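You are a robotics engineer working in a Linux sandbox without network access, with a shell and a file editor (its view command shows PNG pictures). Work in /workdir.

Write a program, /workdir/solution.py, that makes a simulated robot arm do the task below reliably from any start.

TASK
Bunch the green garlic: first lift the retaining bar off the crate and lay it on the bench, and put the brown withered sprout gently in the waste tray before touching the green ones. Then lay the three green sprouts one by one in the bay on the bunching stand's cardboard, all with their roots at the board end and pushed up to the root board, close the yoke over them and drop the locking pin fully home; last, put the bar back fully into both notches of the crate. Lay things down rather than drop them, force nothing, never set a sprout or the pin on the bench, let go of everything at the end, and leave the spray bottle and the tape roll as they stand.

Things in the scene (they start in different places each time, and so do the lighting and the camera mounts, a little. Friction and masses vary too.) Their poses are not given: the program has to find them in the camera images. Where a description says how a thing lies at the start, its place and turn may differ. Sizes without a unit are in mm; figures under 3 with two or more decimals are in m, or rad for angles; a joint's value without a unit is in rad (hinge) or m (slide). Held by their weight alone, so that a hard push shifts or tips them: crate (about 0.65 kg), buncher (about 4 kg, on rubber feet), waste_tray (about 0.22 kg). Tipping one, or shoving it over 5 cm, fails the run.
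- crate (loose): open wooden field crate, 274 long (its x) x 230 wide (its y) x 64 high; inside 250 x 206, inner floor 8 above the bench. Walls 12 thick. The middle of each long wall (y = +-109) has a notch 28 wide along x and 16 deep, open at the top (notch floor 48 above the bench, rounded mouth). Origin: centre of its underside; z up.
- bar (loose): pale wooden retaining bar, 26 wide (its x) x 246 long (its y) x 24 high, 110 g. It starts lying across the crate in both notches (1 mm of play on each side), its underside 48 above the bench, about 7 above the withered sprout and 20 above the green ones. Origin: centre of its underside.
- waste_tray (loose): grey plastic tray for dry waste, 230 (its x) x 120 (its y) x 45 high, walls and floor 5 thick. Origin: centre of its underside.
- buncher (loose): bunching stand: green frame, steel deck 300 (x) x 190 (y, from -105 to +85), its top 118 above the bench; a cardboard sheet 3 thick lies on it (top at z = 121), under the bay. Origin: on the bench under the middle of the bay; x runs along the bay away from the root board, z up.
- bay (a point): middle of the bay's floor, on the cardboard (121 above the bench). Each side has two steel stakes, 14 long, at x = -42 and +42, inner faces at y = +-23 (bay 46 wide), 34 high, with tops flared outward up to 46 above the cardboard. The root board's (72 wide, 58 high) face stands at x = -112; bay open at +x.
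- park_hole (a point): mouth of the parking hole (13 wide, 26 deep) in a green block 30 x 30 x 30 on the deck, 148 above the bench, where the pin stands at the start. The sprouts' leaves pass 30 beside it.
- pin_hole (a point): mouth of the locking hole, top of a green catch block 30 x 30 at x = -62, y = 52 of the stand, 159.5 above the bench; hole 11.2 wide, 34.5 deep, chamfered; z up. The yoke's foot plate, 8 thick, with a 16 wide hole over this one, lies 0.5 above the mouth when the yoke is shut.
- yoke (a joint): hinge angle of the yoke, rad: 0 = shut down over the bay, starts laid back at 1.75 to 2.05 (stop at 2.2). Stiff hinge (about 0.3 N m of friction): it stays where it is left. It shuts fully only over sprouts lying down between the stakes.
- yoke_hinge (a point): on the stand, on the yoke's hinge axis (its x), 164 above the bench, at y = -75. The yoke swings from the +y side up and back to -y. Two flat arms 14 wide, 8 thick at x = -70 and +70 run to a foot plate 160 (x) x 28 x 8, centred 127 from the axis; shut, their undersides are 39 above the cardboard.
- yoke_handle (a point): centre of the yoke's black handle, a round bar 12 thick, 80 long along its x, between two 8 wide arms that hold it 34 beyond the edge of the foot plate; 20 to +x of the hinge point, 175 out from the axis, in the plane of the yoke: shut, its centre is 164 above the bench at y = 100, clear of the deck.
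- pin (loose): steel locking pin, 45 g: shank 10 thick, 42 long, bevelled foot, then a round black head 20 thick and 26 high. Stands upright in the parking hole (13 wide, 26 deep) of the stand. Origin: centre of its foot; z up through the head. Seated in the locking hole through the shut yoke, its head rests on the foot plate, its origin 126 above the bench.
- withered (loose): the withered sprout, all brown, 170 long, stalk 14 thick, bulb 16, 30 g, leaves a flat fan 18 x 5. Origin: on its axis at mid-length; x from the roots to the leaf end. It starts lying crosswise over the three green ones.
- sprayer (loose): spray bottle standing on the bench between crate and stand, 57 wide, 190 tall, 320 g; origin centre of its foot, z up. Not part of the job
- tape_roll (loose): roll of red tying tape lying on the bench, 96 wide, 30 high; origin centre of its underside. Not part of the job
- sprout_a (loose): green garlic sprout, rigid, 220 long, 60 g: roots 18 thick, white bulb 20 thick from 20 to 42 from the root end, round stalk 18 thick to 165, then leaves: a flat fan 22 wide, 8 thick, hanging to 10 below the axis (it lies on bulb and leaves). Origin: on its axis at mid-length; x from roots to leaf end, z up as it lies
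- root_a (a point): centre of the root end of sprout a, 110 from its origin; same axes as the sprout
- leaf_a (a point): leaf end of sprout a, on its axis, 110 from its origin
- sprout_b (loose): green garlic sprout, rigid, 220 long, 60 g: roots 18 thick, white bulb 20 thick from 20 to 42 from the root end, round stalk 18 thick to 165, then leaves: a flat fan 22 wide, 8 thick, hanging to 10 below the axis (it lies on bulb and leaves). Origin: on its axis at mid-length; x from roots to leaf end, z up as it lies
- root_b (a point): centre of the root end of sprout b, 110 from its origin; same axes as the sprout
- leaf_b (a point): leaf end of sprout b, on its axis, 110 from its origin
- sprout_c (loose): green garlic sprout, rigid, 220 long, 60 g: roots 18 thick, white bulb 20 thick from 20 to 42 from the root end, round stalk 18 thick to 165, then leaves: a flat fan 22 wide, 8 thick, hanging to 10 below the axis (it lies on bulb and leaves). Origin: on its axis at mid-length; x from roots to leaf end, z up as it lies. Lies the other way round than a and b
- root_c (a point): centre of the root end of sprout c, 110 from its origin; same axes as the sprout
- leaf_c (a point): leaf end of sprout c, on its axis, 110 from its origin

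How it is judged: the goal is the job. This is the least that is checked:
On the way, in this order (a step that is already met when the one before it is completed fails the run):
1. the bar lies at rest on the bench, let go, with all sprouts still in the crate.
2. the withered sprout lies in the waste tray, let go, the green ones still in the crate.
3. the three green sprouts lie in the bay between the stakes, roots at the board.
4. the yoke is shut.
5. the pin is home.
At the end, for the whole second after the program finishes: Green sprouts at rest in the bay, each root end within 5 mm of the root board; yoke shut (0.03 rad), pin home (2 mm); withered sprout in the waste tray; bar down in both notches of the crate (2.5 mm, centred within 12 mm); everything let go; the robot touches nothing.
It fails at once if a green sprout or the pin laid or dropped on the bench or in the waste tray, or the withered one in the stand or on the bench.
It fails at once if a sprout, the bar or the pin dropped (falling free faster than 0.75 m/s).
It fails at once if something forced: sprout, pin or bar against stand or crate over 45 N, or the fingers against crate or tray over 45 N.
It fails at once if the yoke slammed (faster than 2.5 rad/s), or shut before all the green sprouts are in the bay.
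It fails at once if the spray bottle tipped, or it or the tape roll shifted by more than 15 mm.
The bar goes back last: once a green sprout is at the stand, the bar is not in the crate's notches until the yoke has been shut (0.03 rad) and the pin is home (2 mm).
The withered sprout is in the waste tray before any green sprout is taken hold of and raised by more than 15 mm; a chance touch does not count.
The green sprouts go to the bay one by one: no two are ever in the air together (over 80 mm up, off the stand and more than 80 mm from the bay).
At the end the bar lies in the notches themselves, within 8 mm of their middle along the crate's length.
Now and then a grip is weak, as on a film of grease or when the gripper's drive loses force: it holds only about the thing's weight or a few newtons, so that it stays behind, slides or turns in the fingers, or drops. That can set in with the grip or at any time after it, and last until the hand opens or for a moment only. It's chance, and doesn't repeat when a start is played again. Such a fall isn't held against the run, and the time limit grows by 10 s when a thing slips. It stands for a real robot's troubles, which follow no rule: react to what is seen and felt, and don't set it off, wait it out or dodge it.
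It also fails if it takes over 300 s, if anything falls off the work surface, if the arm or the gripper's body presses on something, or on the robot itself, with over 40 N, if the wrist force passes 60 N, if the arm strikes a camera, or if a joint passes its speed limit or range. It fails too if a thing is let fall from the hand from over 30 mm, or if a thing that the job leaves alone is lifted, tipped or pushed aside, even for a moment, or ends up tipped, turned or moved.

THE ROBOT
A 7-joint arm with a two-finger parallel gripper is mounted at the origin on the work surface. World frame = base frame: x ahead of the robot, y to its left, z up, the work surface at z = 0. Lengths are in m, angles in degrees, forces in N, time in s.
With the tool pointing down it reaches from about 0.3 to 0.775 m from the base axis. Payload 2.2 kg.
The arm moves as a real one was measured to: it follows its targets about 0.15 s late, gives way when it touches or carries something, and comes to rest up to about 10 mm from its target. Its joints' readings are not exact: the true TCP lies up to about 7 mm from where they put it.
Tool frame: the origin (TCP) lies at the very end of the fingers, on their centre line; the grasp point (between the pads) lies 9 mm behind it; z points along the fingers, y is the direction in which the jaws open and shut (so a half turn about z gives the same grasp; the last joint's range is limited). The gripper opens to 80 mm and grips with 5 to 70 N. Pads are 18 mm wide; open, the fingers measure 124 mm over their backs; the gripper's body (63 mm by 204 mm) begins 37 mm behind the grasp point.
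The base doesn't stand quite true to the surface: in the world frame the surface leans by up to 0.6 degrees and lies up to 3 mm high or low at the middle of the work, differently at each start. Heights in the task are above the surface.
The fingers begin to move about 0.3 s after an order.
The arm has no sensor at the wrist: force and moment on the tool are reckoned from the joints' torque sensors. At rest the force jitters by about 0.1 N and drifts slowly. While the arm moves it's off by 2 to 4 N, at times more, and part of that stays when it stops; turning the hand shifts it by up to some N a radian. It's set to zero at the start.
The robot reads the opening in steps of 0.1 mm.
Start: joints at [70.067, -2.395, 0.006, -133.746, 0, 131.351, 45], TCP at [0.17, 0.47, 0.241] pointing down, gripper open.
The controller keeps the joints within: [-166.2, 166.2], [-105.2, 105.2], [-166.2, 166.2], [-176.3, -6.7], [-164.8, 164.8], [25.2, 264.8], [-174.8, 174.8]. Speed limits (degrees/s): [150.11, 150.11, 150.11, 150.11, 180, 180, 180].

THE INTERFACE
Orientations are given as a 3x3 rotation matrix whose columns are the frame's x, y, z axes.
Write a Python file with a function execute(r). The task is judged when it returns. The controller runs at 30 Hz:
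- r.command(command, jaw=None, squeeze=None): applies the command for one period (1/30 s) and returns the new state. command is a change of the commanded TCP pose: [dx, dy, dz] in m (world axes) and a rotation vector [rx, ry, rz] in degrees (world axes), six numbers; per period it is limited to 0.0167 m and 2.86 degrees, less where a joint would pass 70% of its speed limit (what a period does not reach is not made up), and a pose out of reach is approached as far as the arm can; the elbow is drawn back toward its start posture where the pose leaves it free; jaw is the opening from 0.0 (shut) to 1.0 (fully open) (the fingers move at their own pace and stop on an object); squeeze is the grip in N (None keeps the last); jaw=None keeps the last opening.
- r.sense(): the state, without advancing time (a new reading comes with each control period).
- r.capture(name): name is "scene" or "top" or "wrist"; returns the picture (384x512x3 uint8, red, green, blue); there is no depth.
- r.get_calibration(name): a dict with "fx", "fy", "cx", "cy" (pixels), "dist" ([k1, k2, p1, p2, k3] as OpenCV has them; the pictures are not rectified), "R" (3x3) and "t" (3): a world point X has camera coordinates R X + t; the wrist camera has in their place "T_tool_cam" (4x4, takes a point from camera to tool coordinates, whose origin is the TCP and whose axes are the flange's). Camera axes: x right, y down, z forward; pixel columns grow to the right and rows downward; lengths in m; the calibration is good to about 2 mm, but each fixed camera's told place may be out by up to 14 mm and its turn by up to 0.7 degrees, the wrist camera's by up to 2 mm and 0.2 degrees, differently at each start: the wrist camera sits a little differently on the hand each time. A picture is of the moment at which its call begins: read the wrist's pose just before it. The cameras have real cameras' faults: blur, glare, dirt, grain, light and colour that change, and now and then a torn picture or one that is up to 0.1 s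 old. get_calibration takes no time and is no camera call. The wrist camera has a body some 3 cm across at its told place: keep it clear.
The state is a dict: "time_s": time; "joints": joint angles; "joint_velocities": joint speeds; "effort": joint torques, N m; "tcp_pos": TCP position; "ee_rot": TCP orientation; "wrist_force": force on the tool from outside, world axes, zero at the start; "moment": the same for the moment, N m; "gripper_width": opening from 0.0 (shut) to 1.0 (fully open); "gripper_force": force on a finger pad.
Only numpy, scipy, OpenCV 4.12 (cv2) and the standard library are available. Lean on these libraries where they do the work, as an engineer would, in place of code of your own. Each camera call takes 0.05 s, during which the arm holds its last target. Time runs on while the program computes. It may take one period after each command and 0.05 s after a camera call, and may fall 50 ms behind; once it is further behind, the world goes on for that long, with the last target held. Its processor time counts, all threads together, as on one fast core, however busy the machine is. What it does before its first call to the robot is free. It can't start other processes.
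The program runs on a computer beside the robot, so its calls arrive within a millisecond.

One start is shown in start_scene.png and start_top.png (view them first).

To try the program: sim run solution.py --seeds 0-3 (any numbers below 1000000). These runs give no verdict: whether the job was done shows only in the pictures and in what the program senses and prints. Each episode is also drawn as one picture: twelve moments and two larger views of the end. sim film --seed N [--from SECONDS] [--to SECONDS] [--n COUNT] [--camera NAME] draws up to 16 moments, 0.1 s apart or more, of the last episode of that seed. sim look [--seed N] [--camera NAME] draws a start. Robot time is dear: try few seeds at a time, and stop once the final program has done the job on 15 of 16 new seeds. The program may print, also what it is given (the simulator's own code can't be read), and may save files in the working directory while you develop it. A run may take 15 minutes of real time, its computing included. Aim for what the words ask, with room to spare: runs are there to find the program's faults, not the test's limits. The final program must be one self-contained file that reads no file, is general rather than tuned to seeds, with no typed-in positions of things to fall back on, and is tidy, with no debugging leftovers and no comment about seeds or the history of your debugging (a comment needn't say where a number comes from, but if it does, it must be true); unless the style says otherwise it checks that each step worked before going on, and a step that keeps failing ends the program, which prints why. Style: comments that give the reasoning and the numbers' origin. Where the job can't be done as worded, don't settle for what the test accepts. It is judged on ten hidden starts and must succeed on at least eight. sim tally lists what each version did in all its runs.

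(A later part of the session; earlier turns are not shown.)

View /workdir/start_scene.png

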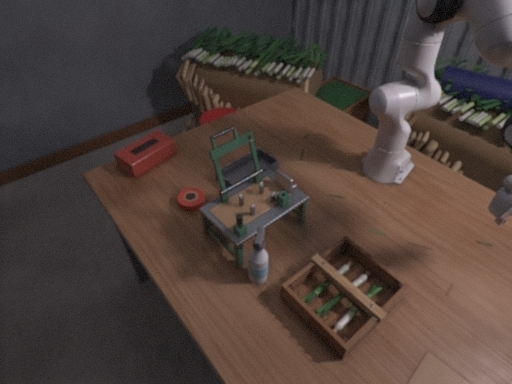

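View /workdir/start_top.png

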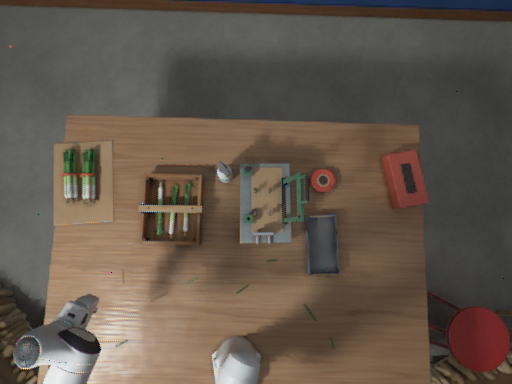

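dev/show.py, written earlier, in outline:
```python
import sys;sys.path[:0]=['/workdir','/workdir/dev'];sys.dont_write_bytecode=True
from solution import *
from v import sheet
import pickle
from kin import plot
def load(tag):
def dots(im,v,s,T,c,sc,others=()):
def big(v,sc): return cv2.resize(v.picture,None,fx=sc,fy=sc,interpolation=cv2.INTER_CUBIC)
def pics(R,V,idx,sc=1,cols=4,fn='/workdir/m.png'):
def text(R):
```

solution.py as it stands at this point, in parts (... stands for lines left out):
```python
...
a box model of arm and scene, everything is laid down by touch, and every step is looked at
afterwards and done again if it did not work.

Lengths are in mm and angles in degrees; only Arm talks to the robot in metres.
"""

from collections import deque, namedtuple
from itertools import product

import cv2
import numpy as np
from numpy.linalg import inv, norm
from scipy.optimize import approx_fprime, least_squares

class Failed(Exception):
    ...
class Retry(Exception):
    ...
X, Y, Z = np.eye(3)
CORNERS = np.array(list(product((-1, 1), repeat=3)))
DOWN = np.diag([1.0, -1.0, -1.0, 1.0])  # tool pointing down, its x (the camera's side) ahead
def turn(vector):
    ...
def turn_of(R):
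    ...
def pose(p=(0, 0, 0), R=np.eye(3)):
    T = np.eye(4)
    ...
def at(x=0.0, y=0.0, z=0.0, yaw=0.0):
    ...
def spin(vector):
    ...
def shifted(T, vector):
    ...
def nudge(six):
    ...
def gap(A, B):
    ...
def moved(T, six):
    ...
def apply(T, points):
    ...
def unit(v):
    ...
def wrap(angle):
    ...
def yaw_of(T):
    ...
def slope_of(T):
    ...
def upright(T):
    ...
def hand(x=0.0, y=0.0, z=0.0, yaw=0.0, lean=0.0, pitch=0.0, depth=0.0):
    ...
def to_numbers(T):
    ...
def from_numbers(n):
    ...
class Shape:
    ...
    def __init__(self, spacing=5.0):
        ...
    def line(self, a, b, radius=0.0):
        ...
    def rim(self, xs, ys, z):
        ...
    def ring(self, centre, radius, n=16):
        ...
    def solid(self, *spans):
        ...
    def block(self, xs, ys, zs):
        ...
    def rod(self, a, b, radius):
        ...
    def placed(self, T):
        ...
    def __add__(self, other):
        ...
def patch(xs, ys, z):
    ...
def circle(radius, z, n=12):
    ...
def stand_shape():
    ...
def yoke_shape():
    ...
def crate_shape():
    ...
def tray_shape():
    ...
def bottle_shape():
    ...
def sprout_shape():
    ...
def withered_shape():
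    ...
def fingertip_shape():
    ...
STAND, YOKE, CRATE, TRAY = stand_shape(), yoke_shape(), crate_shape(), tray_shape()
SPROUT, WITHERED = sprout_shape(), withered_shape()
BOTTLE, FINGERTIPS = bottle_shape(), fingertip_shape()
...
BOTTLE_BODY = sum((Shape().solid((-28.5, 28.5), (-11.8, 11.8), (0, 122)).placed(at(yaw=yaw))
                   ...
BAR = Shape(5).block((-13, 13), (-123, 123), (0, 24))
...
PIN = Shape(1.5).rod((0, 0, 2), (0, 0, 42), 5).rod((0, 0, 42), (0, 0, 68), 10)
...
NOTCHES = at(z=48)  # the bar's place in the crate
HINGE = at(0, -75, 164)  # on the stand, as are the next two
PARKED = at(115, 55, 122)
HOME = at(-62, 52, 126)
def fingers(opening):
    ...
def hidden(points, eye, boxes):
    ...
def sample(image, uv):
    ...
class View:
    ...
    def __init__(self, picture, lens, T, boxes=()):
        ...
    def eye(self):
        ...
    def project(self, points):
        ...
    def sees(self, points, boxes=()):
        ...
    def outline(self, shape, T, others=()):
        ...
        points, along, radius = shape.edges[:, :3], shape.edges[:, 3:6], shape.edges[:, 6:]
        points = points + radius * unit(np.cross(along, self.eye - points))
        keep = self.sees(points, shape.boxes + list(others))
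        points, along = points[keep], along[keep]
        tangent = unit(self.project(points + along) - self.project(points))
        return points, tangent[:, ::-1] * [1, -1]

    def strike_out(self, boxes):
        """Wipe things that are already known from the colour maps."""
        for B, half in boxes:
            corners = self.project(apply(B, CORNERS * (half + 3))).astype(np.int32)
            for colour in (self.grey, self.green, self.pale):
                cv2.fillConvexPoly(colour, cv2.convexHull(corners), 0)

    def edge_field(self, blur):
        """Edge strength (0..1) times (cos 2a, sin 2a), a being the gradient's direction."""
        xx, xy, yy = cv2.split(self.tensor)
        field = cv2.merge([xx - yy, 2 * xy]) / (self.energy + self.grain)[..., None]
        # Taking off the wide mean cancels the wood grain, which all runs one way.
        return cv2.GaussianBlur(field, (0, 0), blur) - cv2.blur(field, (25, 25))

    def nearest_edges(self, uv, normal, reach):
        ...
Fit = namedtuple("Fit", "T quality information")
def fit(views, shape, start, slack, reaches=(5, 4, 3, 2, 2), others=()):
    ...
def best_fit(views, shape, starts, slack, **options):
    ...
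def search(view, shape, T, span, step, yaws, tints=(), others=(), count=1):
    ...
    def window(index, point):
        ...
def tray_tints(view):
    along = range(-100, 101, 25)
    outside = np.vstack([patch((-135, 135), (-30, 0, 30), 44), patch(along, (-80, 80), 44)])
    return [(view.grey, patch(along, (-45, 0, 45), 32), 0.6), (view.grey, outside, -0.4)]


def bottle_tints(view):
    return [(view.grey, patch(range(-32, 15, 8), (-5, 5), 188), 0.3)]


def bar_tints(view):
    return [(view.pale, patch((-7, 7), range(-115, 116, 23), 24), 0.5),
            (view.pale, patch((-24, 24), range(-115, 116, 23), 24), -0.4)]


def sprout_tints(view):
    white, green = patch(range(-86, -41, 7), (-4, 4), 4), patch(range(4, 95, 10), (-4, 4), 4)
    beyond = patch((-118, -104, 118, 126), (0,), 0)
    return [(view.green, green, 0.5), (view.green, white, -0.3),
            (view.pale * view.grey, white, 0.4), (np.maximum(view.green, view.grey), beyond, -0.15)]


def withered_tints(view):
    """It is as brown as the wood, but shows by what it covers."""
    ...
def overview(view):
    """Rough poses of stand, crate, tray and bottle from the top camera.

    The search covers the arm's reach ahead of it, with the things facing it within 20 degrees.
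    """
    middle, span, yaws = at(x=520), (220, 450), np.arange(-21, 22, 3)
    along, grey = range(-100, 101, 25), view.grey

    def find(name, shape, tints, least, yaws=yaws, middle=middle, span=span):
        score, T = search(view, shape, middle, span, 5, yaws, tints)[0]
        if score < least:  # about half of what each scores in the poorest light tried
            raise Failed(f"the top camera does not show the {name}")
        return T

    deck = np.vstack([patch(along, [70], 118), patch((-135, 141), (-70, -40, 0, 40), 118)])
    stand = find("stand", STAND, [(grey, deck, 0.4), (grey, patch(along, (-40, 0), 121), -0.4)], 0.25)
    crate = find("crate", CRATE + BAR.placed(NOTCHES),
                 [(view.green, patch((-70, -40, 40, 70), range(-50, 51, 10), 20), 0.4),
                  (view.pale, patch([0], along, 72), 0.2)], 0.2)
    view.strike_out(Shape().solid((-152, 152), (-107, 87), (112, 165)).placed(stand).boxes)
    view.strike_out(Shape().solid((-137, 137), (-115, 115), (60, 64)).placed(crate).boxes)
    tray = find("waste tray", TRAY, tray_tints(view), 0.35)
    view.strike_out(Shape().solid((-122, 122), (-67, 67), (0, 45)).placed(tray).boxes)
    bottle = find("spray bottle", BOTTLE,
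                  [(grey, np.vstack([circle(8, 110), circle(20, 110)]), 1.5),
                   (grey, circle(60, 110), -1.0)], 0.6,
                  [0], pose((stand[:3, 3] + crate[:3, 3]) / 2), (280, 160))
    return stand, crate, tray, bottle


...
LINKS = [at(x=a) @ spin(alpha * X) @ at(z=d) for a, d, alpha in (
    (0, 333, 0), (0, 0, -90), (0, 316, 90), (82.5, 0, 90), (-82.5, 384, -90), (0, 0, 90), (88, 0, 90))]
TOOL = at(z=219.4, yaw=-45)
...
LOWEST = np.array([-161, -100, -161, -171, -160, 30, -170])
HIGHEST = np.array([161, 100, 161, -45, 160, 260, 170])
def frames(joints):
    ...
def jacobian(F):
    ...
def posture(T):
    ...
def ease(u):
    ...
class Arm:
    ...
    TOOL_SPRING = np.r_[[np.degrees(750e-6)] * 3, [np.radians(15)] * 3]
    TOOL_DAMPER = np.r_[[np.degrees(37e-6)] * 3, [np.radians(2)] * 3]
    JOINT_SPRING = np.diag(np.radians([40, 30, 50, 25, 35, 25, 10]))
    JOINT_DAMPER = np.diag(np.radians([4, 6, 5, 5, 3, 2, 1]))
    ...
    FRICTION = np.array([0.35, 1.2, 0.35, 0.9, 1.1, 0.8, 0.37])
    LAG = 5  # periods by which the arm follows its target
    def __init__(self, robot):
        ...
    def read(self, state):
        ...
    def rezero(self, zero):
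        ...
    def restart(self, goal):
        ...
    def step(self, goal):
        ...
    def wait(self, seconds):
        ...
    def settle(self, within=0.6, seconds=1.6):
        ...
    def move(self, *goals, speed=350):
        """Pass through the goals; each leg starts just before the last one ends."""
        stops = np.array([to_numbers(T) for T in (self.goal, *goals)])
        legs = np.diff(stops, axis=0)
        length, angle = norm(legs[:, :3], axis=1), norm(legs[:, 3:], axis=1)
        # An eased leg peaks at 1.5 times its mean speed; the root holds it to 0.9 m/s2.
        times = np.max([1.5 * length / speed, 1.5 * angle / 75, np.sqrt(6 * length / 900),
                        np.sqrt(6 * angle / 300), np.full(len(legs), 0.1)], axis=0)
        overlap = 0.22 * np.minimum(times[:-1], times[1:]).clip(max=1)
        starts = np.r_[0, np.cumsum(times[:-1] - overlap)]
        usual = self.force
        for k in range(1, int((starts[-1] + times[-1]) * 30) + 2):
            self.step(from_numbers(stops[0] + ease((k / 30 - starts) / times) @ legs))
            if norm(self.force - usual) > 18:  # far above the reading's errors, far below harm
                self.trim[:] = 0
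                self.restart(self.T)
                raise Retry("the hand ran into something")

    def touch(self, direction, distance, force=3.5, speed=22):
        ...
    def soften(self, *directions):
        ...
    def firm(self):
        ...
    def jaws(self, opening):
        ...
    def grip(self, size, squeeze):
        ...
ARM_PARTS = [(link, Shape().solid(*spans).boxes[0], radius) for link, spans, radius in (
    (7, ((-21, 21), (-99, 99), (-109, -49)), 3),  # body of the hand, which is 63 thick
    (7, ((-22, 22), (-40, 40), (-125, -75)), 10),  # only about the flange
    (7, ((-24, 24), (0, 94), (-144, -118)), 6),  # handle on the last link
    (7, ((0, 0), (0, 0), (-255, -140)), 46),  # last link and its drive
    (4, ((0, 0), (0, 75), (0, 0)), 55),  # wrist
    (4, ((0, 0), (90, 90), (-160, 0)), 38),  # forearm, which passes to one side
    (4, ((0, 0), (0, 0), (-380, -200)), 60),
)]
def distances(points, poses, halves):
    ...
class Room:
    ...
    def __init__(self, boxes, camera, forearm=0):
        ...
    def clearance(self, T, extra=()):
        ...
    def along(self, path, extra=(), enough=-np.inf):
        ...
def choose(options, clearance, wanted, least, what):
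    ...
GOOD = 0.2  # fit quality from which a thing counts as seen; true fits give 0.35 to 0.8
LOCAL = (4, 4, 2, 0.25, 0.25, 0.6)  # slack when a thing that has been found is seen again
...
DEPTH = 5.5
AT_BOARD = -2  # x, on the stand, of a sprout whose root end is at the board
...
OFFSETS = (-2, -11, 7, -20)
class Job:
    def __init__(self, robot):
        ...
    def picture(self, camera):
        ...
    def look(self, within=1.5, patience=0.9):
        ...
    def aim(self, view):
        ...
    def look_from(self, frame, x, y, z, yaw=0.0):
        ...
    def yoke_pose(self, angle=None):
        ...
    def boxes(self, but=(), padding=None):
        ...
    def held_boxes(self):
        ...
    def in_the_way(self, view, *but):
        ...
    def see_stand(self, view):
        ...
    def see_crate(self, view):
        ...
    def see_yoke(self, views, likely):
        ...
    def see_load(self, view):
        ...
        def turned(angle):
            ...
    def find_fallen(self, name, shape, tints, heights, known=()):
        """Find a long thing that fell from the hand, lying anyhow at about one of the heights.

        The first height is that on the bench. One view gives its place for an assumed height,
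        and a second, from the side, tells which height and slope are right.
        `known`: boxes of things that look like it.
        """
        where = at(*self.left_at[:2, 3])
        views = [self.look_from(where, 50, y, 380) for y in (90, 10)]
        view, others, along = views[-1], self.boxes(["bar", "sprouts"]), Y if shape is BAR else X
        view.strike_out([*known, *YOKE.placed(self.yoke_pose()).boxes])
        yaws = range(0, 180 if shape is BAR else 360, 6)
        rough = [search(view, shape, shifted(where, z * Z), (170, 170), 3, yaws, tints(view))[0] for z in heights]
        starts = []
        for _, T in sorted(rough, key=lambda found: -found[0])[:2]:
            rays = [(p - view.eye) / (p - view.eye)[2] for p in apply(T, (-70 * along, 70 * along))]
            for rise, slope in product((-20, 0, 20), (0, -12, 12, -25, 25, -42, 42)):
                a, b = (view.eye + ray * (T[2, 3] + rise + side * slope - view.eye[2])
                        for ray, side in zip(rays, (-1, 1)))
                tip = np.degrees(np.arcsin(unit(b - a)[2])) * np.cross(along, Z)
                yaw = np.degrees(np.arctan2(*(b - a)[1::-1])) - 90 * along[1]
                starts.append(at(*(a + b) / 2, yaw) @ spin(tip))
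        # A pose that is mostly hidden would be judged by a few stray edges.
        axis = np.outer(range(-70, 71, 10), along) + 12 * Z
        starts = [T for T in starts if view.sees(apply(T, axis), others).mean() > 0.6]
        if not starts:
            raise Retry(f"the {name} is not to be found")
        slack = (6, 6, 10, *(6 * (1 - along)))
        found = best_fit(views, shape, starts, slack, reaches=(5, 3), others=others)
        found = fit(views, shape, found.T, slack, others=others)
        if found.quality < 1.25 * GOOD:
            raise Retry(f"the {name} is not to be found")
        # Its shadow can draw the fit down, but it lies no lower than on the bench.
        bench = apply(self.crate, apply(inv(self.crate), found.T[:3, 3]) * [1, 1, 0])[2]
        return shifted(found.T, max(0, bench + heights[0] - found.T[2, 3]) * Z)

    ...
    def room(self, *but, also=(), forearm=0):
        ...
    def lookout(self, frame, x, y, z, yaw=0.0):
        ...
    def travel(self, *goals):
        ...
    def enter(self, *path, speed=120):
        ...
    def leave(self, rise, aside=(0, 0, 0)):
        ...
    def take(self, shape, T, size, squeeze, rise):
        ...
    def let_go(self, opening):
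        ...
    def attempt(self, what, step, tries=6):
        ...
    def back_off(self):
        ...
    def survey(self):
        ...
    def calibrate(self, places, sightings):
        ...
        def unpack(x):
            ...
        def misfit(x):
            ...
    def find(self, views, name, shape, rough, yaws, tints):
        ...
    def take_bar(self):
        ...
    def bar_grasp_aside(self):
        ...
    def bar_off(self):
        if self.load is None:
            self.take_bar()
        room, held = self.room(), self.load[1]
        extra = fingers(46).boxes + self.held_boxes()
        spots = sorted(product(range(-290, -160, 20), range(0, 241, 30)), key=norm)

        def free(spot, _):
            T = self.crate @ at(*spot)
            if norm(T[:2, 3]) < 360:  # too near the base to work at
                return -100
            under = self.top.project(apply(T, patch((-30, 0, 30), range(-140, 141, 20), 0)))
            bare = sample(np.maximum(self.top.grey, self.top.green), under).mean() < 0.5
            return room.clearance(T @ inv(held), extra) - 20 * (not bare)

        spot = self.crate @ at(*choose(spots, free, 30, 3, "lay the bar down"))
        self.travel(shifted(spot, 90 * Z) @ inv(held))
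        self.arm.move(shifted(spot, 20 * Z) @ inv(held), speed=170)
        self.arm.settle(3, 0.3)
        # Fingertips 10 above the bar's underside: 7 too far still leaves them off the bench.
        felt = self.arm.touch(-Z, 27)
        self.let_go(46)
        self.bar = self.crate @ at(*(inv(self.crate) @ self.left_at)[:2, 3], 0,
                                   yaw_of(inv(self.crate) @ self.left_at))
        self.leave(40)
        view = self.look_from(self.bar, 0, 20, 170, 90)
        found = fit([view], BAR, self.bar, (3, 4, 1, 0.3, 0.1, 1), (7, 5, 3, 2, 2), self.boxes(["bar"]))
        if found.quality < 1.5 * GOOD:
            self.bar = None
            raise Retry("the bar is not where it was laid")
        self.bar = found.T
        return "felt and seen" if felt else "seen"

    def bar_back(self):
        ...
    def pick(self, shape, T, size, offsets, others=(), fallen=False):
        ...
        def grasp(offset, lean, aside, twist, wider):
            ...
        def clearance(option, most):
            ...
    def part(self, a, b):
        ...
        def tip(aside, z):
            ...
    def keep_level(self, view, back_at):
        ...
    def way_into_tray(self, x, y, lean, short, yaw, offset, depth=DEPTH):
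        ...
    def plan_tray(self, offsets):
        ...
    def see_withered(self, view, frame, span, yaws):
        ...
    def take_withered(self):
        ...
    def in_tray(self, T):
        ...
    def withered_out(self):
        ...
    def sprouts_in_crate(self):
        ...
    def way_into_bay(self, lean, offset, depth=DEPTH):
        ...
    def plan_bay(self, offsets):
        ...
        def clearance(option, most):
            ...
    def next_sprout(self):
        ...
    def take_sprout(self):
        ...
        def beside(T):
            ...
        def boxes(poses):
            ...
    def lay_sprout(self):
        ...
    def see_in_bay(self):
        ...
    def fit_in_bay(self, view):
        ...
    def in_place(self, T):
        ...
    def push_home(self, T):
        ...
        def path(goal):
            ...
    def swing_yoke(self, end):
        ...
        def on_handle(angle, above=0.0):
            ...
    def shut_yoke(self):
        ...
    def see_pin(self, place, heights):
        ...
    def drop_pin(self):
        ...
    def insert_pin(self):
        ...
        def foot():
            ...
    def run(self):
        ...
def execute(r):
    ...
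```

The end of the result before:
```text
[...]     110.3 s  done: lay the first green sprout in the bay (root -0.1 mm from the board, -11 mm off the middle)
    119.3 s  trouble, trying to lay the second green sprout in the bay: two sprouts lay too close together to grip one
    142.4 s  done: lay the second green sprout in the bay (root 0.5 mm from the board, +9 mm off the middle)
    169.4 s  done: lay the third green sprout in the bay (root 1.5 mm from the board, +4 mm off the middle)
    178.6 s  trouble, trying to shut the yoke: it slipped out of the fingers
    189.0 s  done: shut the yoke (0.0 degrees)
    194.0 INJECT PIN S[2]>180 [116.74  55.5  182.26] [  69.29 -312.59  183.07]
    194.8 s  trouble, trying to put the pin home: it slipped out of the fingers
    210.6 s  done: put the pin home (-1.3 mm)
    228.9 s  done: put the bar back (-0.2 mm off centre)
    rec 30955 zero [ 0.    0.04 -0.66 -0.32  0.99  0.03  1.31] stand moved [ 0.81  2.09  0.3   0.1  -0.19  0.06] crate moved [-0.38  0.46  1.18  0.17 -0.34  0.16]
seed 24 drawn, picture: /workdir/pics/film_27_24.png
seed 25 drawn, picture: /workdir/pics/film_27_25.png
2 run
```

```bash
cd /workdir/dev && python3 show.py 30955 t | cut -c1-150 | sed -n '26,50p'; python3 show.py 30955 c 23 34; python3 show.py 38637 p 10 20; cd ..; sim film --seed 25 --from 28.5 --to 33 --n 8 --camera wrist; python3 dev/show.py 38637 t | cut -c1-150 | tail -32
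```

View /workdir/m2.png

View /workdir/m.png

```text
  16.3   fit find #7 q=0.42 d=[-9.4 -0.8 -1.6 -0.  -0.  -4.3] p=[640.3  17.2  -1.9]
  16.3       search survey [0.25]
  16.3       search find [0.65]
  16.6     choose move the arm n=1 room=100.0/15 cpu=0.02 2
  20.6   fit take_bar #8 q=0.72 d=[-0.1  0.1  0.1  0.1  0.   0.1] p=[554. 209.  48.]
  20.6       search take_bar [1.14]
  24.4 grip 0.7s (26, 35) None w=25.6 stand[ 79.3 376.5  59.2] crate[-1.4  2.2 58.4]
  25.2     choose lay the bar down n=28 room=39.9/30 cpu=0.06 (-190, 180)
  25.2     choose move the arm n=1 room=26.2/15 cpu=0.02 2
  29.6 touch 2.0s (array([-0., -0., -1.]), 27) False w=25.8 stand[-89.9 572.8   1.9] crate[-189.6  180.6    1.3]
  31.1     choose move the arm n=1 room=25.4/10 cpu=0.01 2
  33.1   fit take_bar #9 q=0.81 d=[ 0.3  0.6  1.1 -0.2  0.   0. ] p=[374.2 396.3   0.9]
  33.1       search take_bar [1.1]
  36.9 grip 0.7s (26, 35) None w=25.6 stand[-89.6 573.4  12.1] crate[-189.3  181.1   11.5]
  37.6     choose lay the bar down n=28 room=39.7/30 cpu=0.05 (-190, 180)
  37.6     choose move the arm n=1 room=39.9/15 cpu=0.00 2
  40.9 touch 1.6s (array([-0., -0., -1.]), 27) True w=25.6 stand[-89.9 573.   12. ] crate[-189.5  180.7   11.5]
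  42.3     choose move the arm n=1 room=45.5/15 cpu=0.01 2
  44.2   fit bar_off #10 q=0.78 d=[ 0.4 -0.1  1.2 -0.2  0.  -0. ] p=[374.4 395.9   1. ]
  44.2     choose reach into the tray n=46 room=3.1/0 cpu=0.40 (-13, -9, -18, 8, 0, 0)
  44.2     choose move the arm n=1 room=100.0/15 cpu=0.02 2
  47.0   fit see_crate #11 q=0.35 d=[-0.9  0.4  1.4  0.  -0.   0.3] p=[553.7 206.9   1.3]
  47.0   fit see_withered #11 q=0.56 d=[ 0.1  0.6 -0.  -0.   0.  -0.7] p=[550.8 203.7  35.3]
  47.0     choose grip the sprout n=1 room=22.1/2 cpu=0.02 (0, 0, 0, 0, 0)
  47.0     choose move the arm n=1 room=72.5/15 cpu=0.01 2
picture: /workdir/pics/part_5_25.png
  40.3   fit see_load #11 q=0.40 d=[ 1.4 -0.2  1.2  0.   1.2  0. ] p=[533.8 222.5 120.5]
  40.3     choose reach into the tray n=3 room=5.4/0 cpu=0.06 (-13, 0, 0, 0, 0, np.float64(-39.86971739209545))
  40.3     choose move the arm n=1 room=54.9/15 cpu=0.03 2
  40.3     choose move the arm n=1 room=33.5/15 cpu=0.03 2
  40.3     choose move the arm n=1 room=51.4/15 cpu=0.02 2
  44.9     choose reach into the tray n=19 room=5.5/0 cpu=0.20 (-13, 0, 0, 0, 0, -40)
  44.9     choose move the arm n=1 room=60.7/15 cpu=0.02 2
  46.7     choose move the arm n=1 room=92.6/15 cpu=0.01 2
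  48.0       search find_fallen [0.16]
  48.0       search find_fallen [0.15]
  48.0       search find_fallen [0.18]
  49.2     choose reach into the tray n=19 room=5.5/0 cpu=0.23 (-13, 0, 0, 0, 0, -40)
  49.2     choose move the arm n=1 room=95.9/15 cpu=0.01 2
  50.9     choose move the arm n=1 room=92.6/15 cpu=0.01 2
  52.1       search find_fallen [0.16]
  52.1       search find_fallen [0.16]
  52.1       search find_fallen [0.17]
  53.2     choose reach into the tray n=19 room=5.5/0 cpu=0.19 (-13, 0, 0, 0, 0, -40)
  53.2     choose move the arm n=1 room=95.9/15 cpu=0.00 2
  54.7     choose move the arm n=1 room=92.6/15 cpu=0.01 2
  56.5       search find_fallen [0.15]
  56.5       search find_fallen [0.15]
  56.5       search find_fallen [0.16]
  57.6     choose reach into the tray n=19 room=5.5/0 cpu=0.21 (-13, 0, 0, 0, 0, -40)
  57.6     choose move the arm n=1 room=95.9/15 cpu=0.01 2
  59.0     choose move the arm n=1 room=92.6/15 cpu=0.01 2
  60.7   fit find_fallen #19 q=0.45 d=[  4.6   3.5 -30.   -0.    2.8  -0.8] p=[ 454.7 -188.5   29.7]
  60.7   fit find_fallen #19 q=0.39 d=[ 0.6  0.4 -4.2 -0.   0.8 -0.5] p=[ 454.4 -188.1   25.5]
  60.7       search find_fallen [0.2]
  60.7       search find_fallen [0.21]
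  60.7       search find_fallen [0.18]
settles [0.9 0.7 0.9 0.9 0.3 0.2 0.9 1.2 0.3 0.7 0.4 0.8 0.2 0.3 0.4 0.6 0.4 0.5 0.9 0.3 0.9]
```

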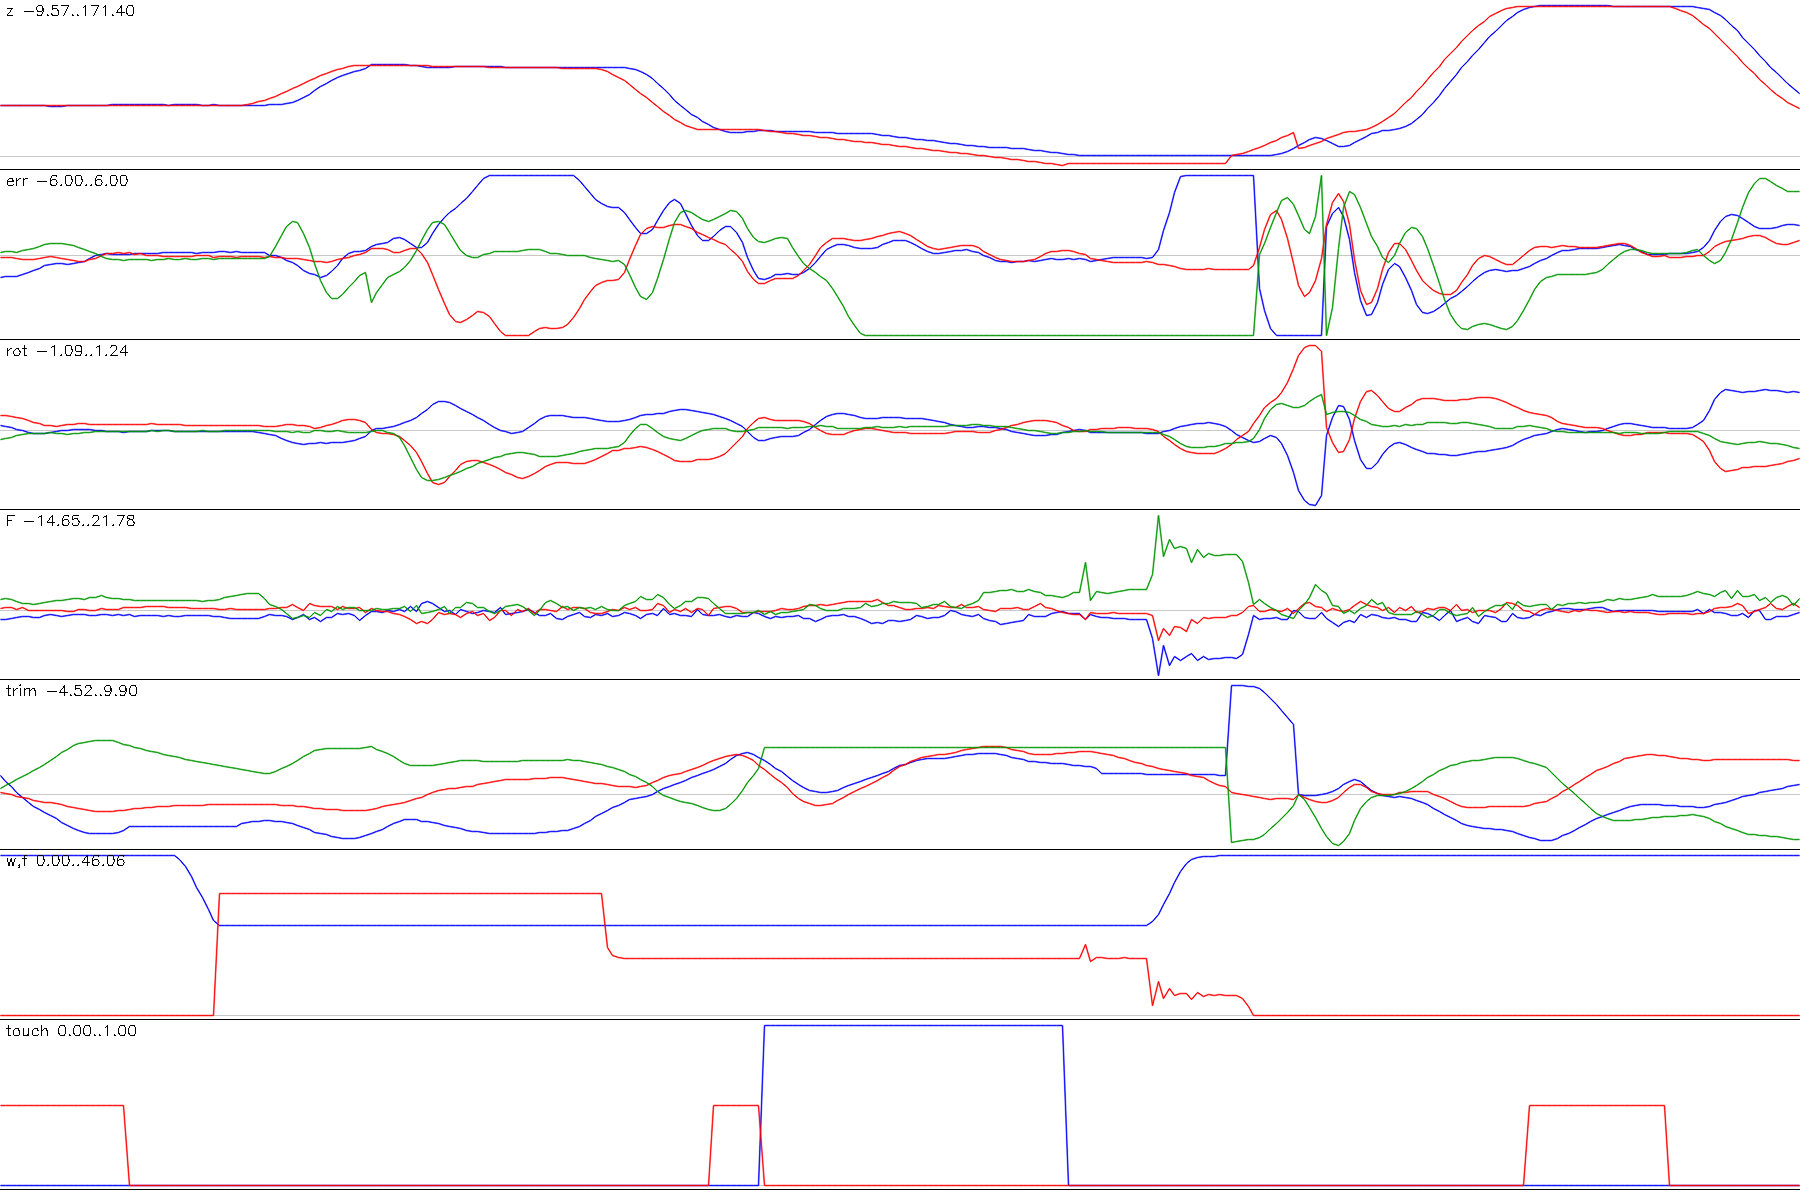

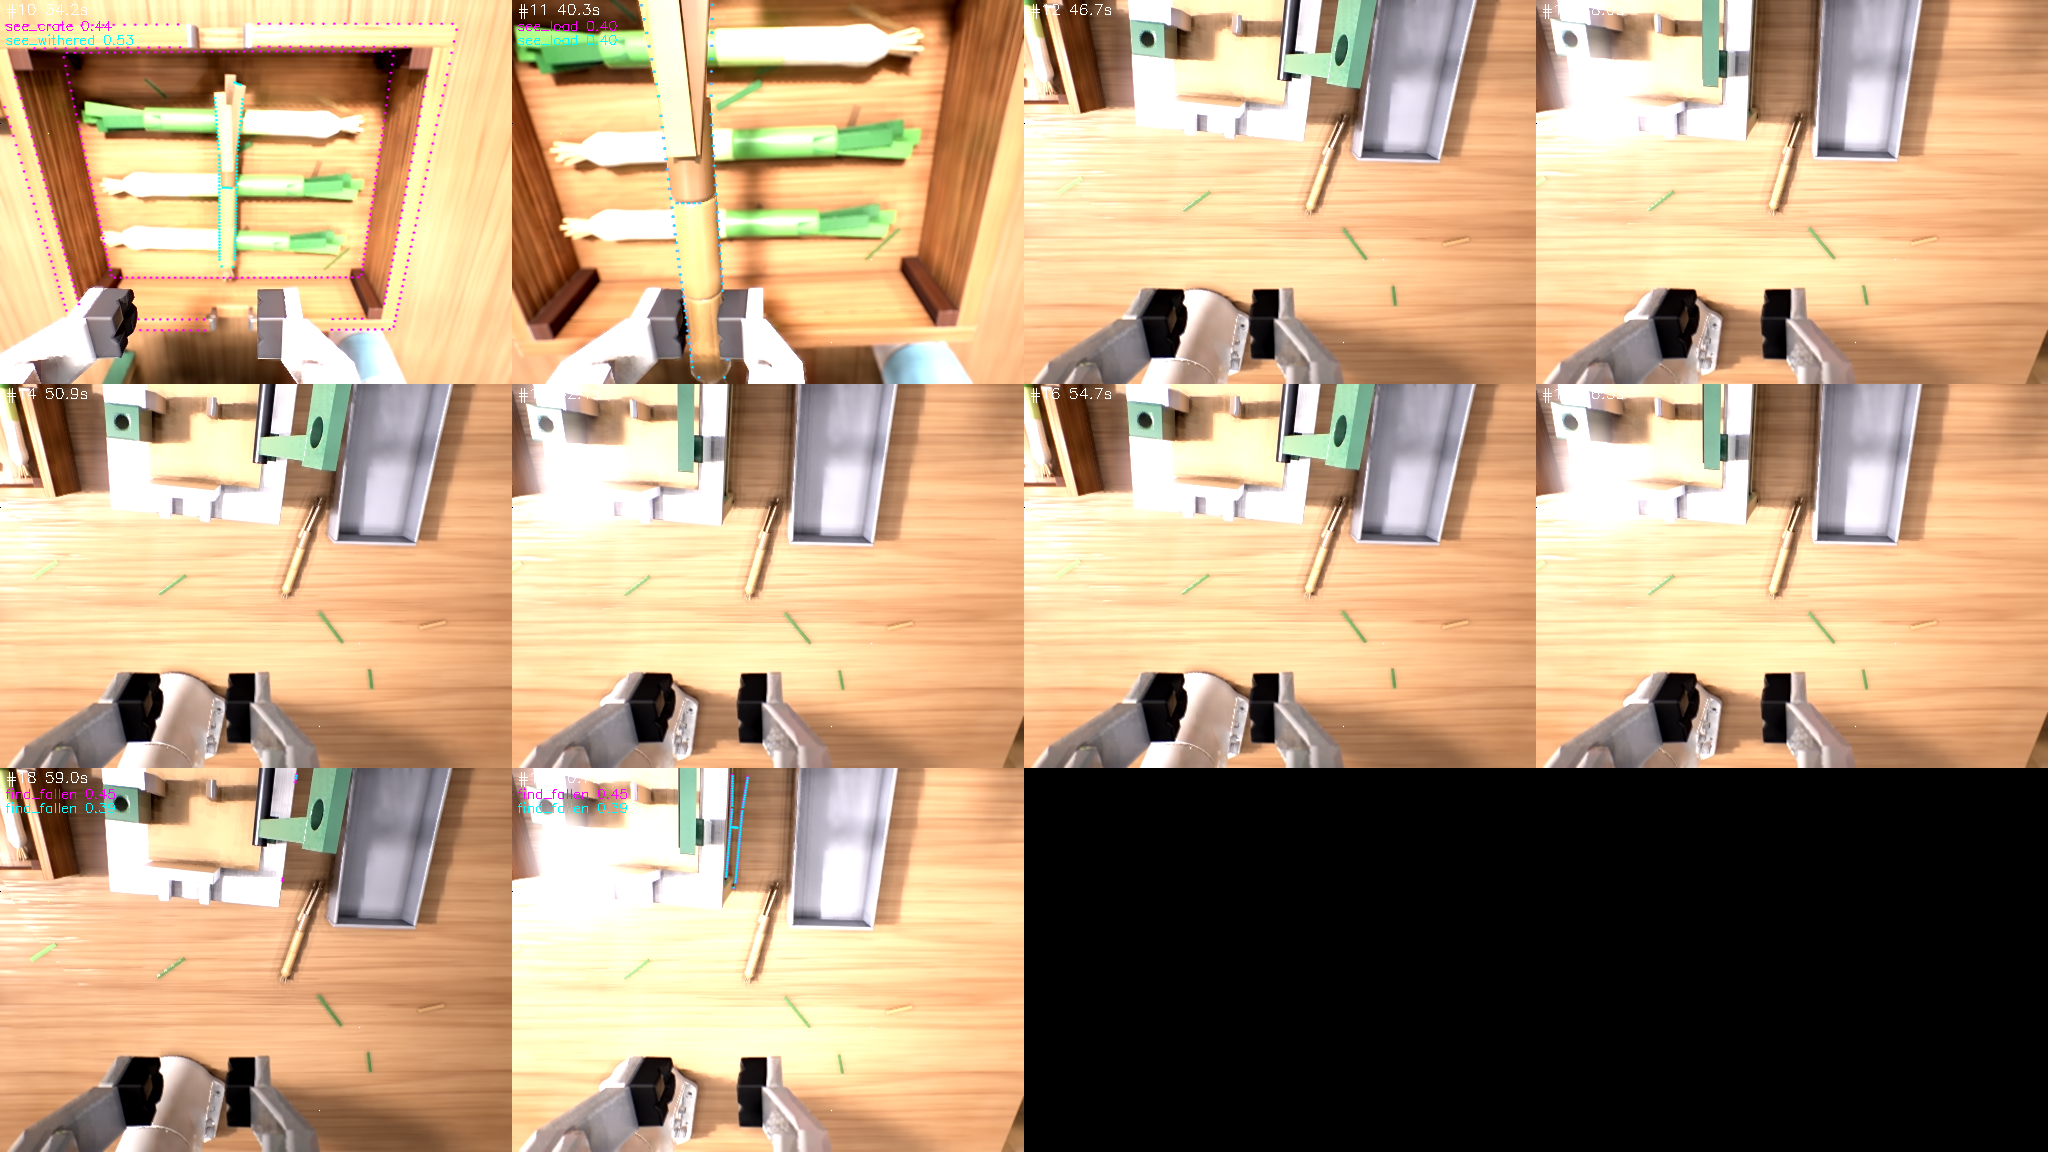

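```bash
cd /workdir && cat > dev/e13.py <<'E'
exec(open('dev/ed.py').read())
rep('''            if norm(self.force - usual) > 18:  # far above the reading's errors, far below harm''','''            # Far above the reading's errors, far below harm; coming off a contact is no bump.
            if min(norm(self.force - usual), norm(self.force)) > 18:''')
rep('''        # Fingertips 10 above the bar's underside: 7 too far still leaves them off the bench.
        felt = self.arm.touch(-Z, 27)''','''        # In a weak grip it slides unfelt, so stop while the fingertips, 10 higher, are still clear.
        felt = self.arm.touch(-Z, 24.5)''')
rep("from itertools import product","from copy import deepcopy\nfrom itertools import product")
between("    def strike_out","    def edge_field",'''    def without(self, boxes):
        """A copy with things that are already known wiped from its edges and colours."""
        new = deepcopy(self)
        for B, half in boxes:
            corners = self.project(apply(B, CORNERS * (half + 3))).astype(np.int32)
            for image in (new.grey, new.green, new.pale, new.tensor):
                cv2.fillConvexPoly(image, cv2.convexHull(corners), 0)
        return new

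''')
between("    along, grey = range(-100, 101, 25), view.grey","    return stand, crate, tray, bottle",'''    along = range(-100, 101, 25)

    def find(name, shape, tints, least, yaws=yaws, middle=middle, span=span):
        score, T = search(view, shape, middle, span, 5, yaws, tints)[0]
        if score < least:  # well under what each scored in the poorest light tried
            raise Failed(f"the top camera does not show the {name}")
        return T

    deck = np.vstack([patch(along, [70], 118), patch((-135, 141), (-70, -40, 0, 40), 118)])
    stand = find("stand", STAND,
                 [(view.grey, deck, 0.4), (view.grey, patch(along, (-40, 0), 121), -0.4)], 0.25)
    crate = find("crate", CRATE + BAR.placed(NOTCHES),
                 [(view.green, patch((-70, -40, 40, 70), range(-50, 51, 10), 20), 0.4),
                  (view.pale, patch([0], along, 72), 0.2)], 0.2)
    view = view.without(Shape().solid((-152, 152), (-107, 87), (112, 165)).placed(stand).boxes
                        + Shape().solid((-137, 137), (-115, 115), (60, 64)).placed(crate).boxes)
    tray = find("waste tray", TRAY, tray_tints(view), 0.35)
    view = view.without(Shape().solid((-122, 122), (-67, 67), (0, 45)).placed(tray).boxes)
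    bottle = find("spray bottle", BOTTLE,
                  [(view.grey, np.vstack([circle(8, 110), circle(20, 110)]), 1.5),
                   (view.grey, circle(60, 110), -1.0)], 0.6,
                  [0], pose((stand[:3, 3] + crate[:3, 3]) / 2), (280, 160))
''')
between("        view.strike_out([*known","            rays = [",'''        yaws, starts = range(0, 180 if shape is BAR else 360, 6), []
        for z in heights:
            # Whatever reaches higher than this could only hide it, or be mistaken for it.
            taller = [box for box in others if box[0][2, 3] + box[1][2] > z + 25]
            clean = view.without([*known, *taller, *view.boxes])
            T = search(clean, shape, shifted(where, z * Z), (170, 170), 3, yaws, tints(clean))[0][1]
''')
rep("product((-20, 0, 20), (0, -12, 12, -25, 25, -42, 42))","product((-14, 0, 14), (0, -12, 12, -25, 25, -42, 42))")
rep("if view.sees(apply(T, axis), others).mean() > 0.6]","if all(v.sees(apply(T, axis), others).mean() > 0.6 for v in views)]")
save()
E
python3 dev/e13.py; cd dev; cat > q11.py <<'E'
from show import *
import v5,glob,time
# overview, old against new
n=0;worst=np.zeros(4);import solution
tops=[]
for f in sorted(glob.glob('d/r_*.pkl')):
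    R=pickle.load(open(f,'rb'));tops.append(R['views'][0])
for f in sorted(glob.glob('top/*.png')):tops.append(dict(tops[0],picture=cv2.imread(f)[...,::-1].copy()))
_s=solution.search;S=[]
solution.search=lambda *a,**k:(lambda o:(S.append(o[0][0]),o)[1])(_s(*a,**k))
for d in tops:
    if d['picture'].shape[:2]!=(384,512):continue
    a=v5.overview(v5.View(d['picture'],d['lens'],d['T']));b=overview(View(d['picture'],d['lens'],d['T']));n+=1
    worst=np.maximum(worst,[norm(gap(x,y)[:3]) for x,y in zip(a,b)])
print(n,worst,np.reshape(S,(-1,4)).min(0)*100);solution.search=_s
out=[]
for tag,i,sh,ti,H,left in (('38637',12,WITHERED,withered_tints,(8,40,130),None),('38637',18,WITHERED,withered_tints,(8,40,130),None),('24117',12,WITHERED,withered_tints,(8,40,130),None),('35311',21,SPROUT,sprout_tints,(10,50,90,131,165),None),('35311',36,SPROUT,sprout_tints,(10,50,90,131,165),None)):
    R,V=load(tag);j=Job.__new__(Job);j.__dict__.update(R['job']);j.pin=PARKED;j.laid=[];it=iter(V[i:i+2]);j.look_from=lambda *a:next(it);j.left_at=shifted(V[i+1].tool,[-50,-10,0]);t=time.process_time()
    im=big(V[i+1],1)
    try:T=j.find_fallen('x',sh,ti,H);print(tag,T[:3,3],yaw_of(T),slope_of(T),time.process_time()-t);dots(im,V[i+1],sh,T,COL[0],1)
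    except Retry as e:print(tag,e)
    out.append(im)
sheet(out,'/workdir/m.png',3)
E
python3 q11.py
```

View /workdir/m.png

```text
56 [0.  7.1 5.  5. ] [ 52.6  57.5  75.1 143.8]
38637 [ 305.7 -231.4   10.5] -13.166105417334288 5.474793262550947 1.3744703079999994
38637 [ 305.3 -231.2   10.5] -13.287044423846696 3.6935845760048016 1.3677105259999962
24117 [ 312.2 -233.9   10.9] 12.377852152597214 4.028296766200472 1.5250811370000008
35311 [ 564.3 -111.3  132.6] -0.6054855298115187 0.5860632428969967 2.880957187
35311 [ 550.6 -123.6  133.2] 3.5649736549486764 0.07504607181577971 2.658465681999999
```

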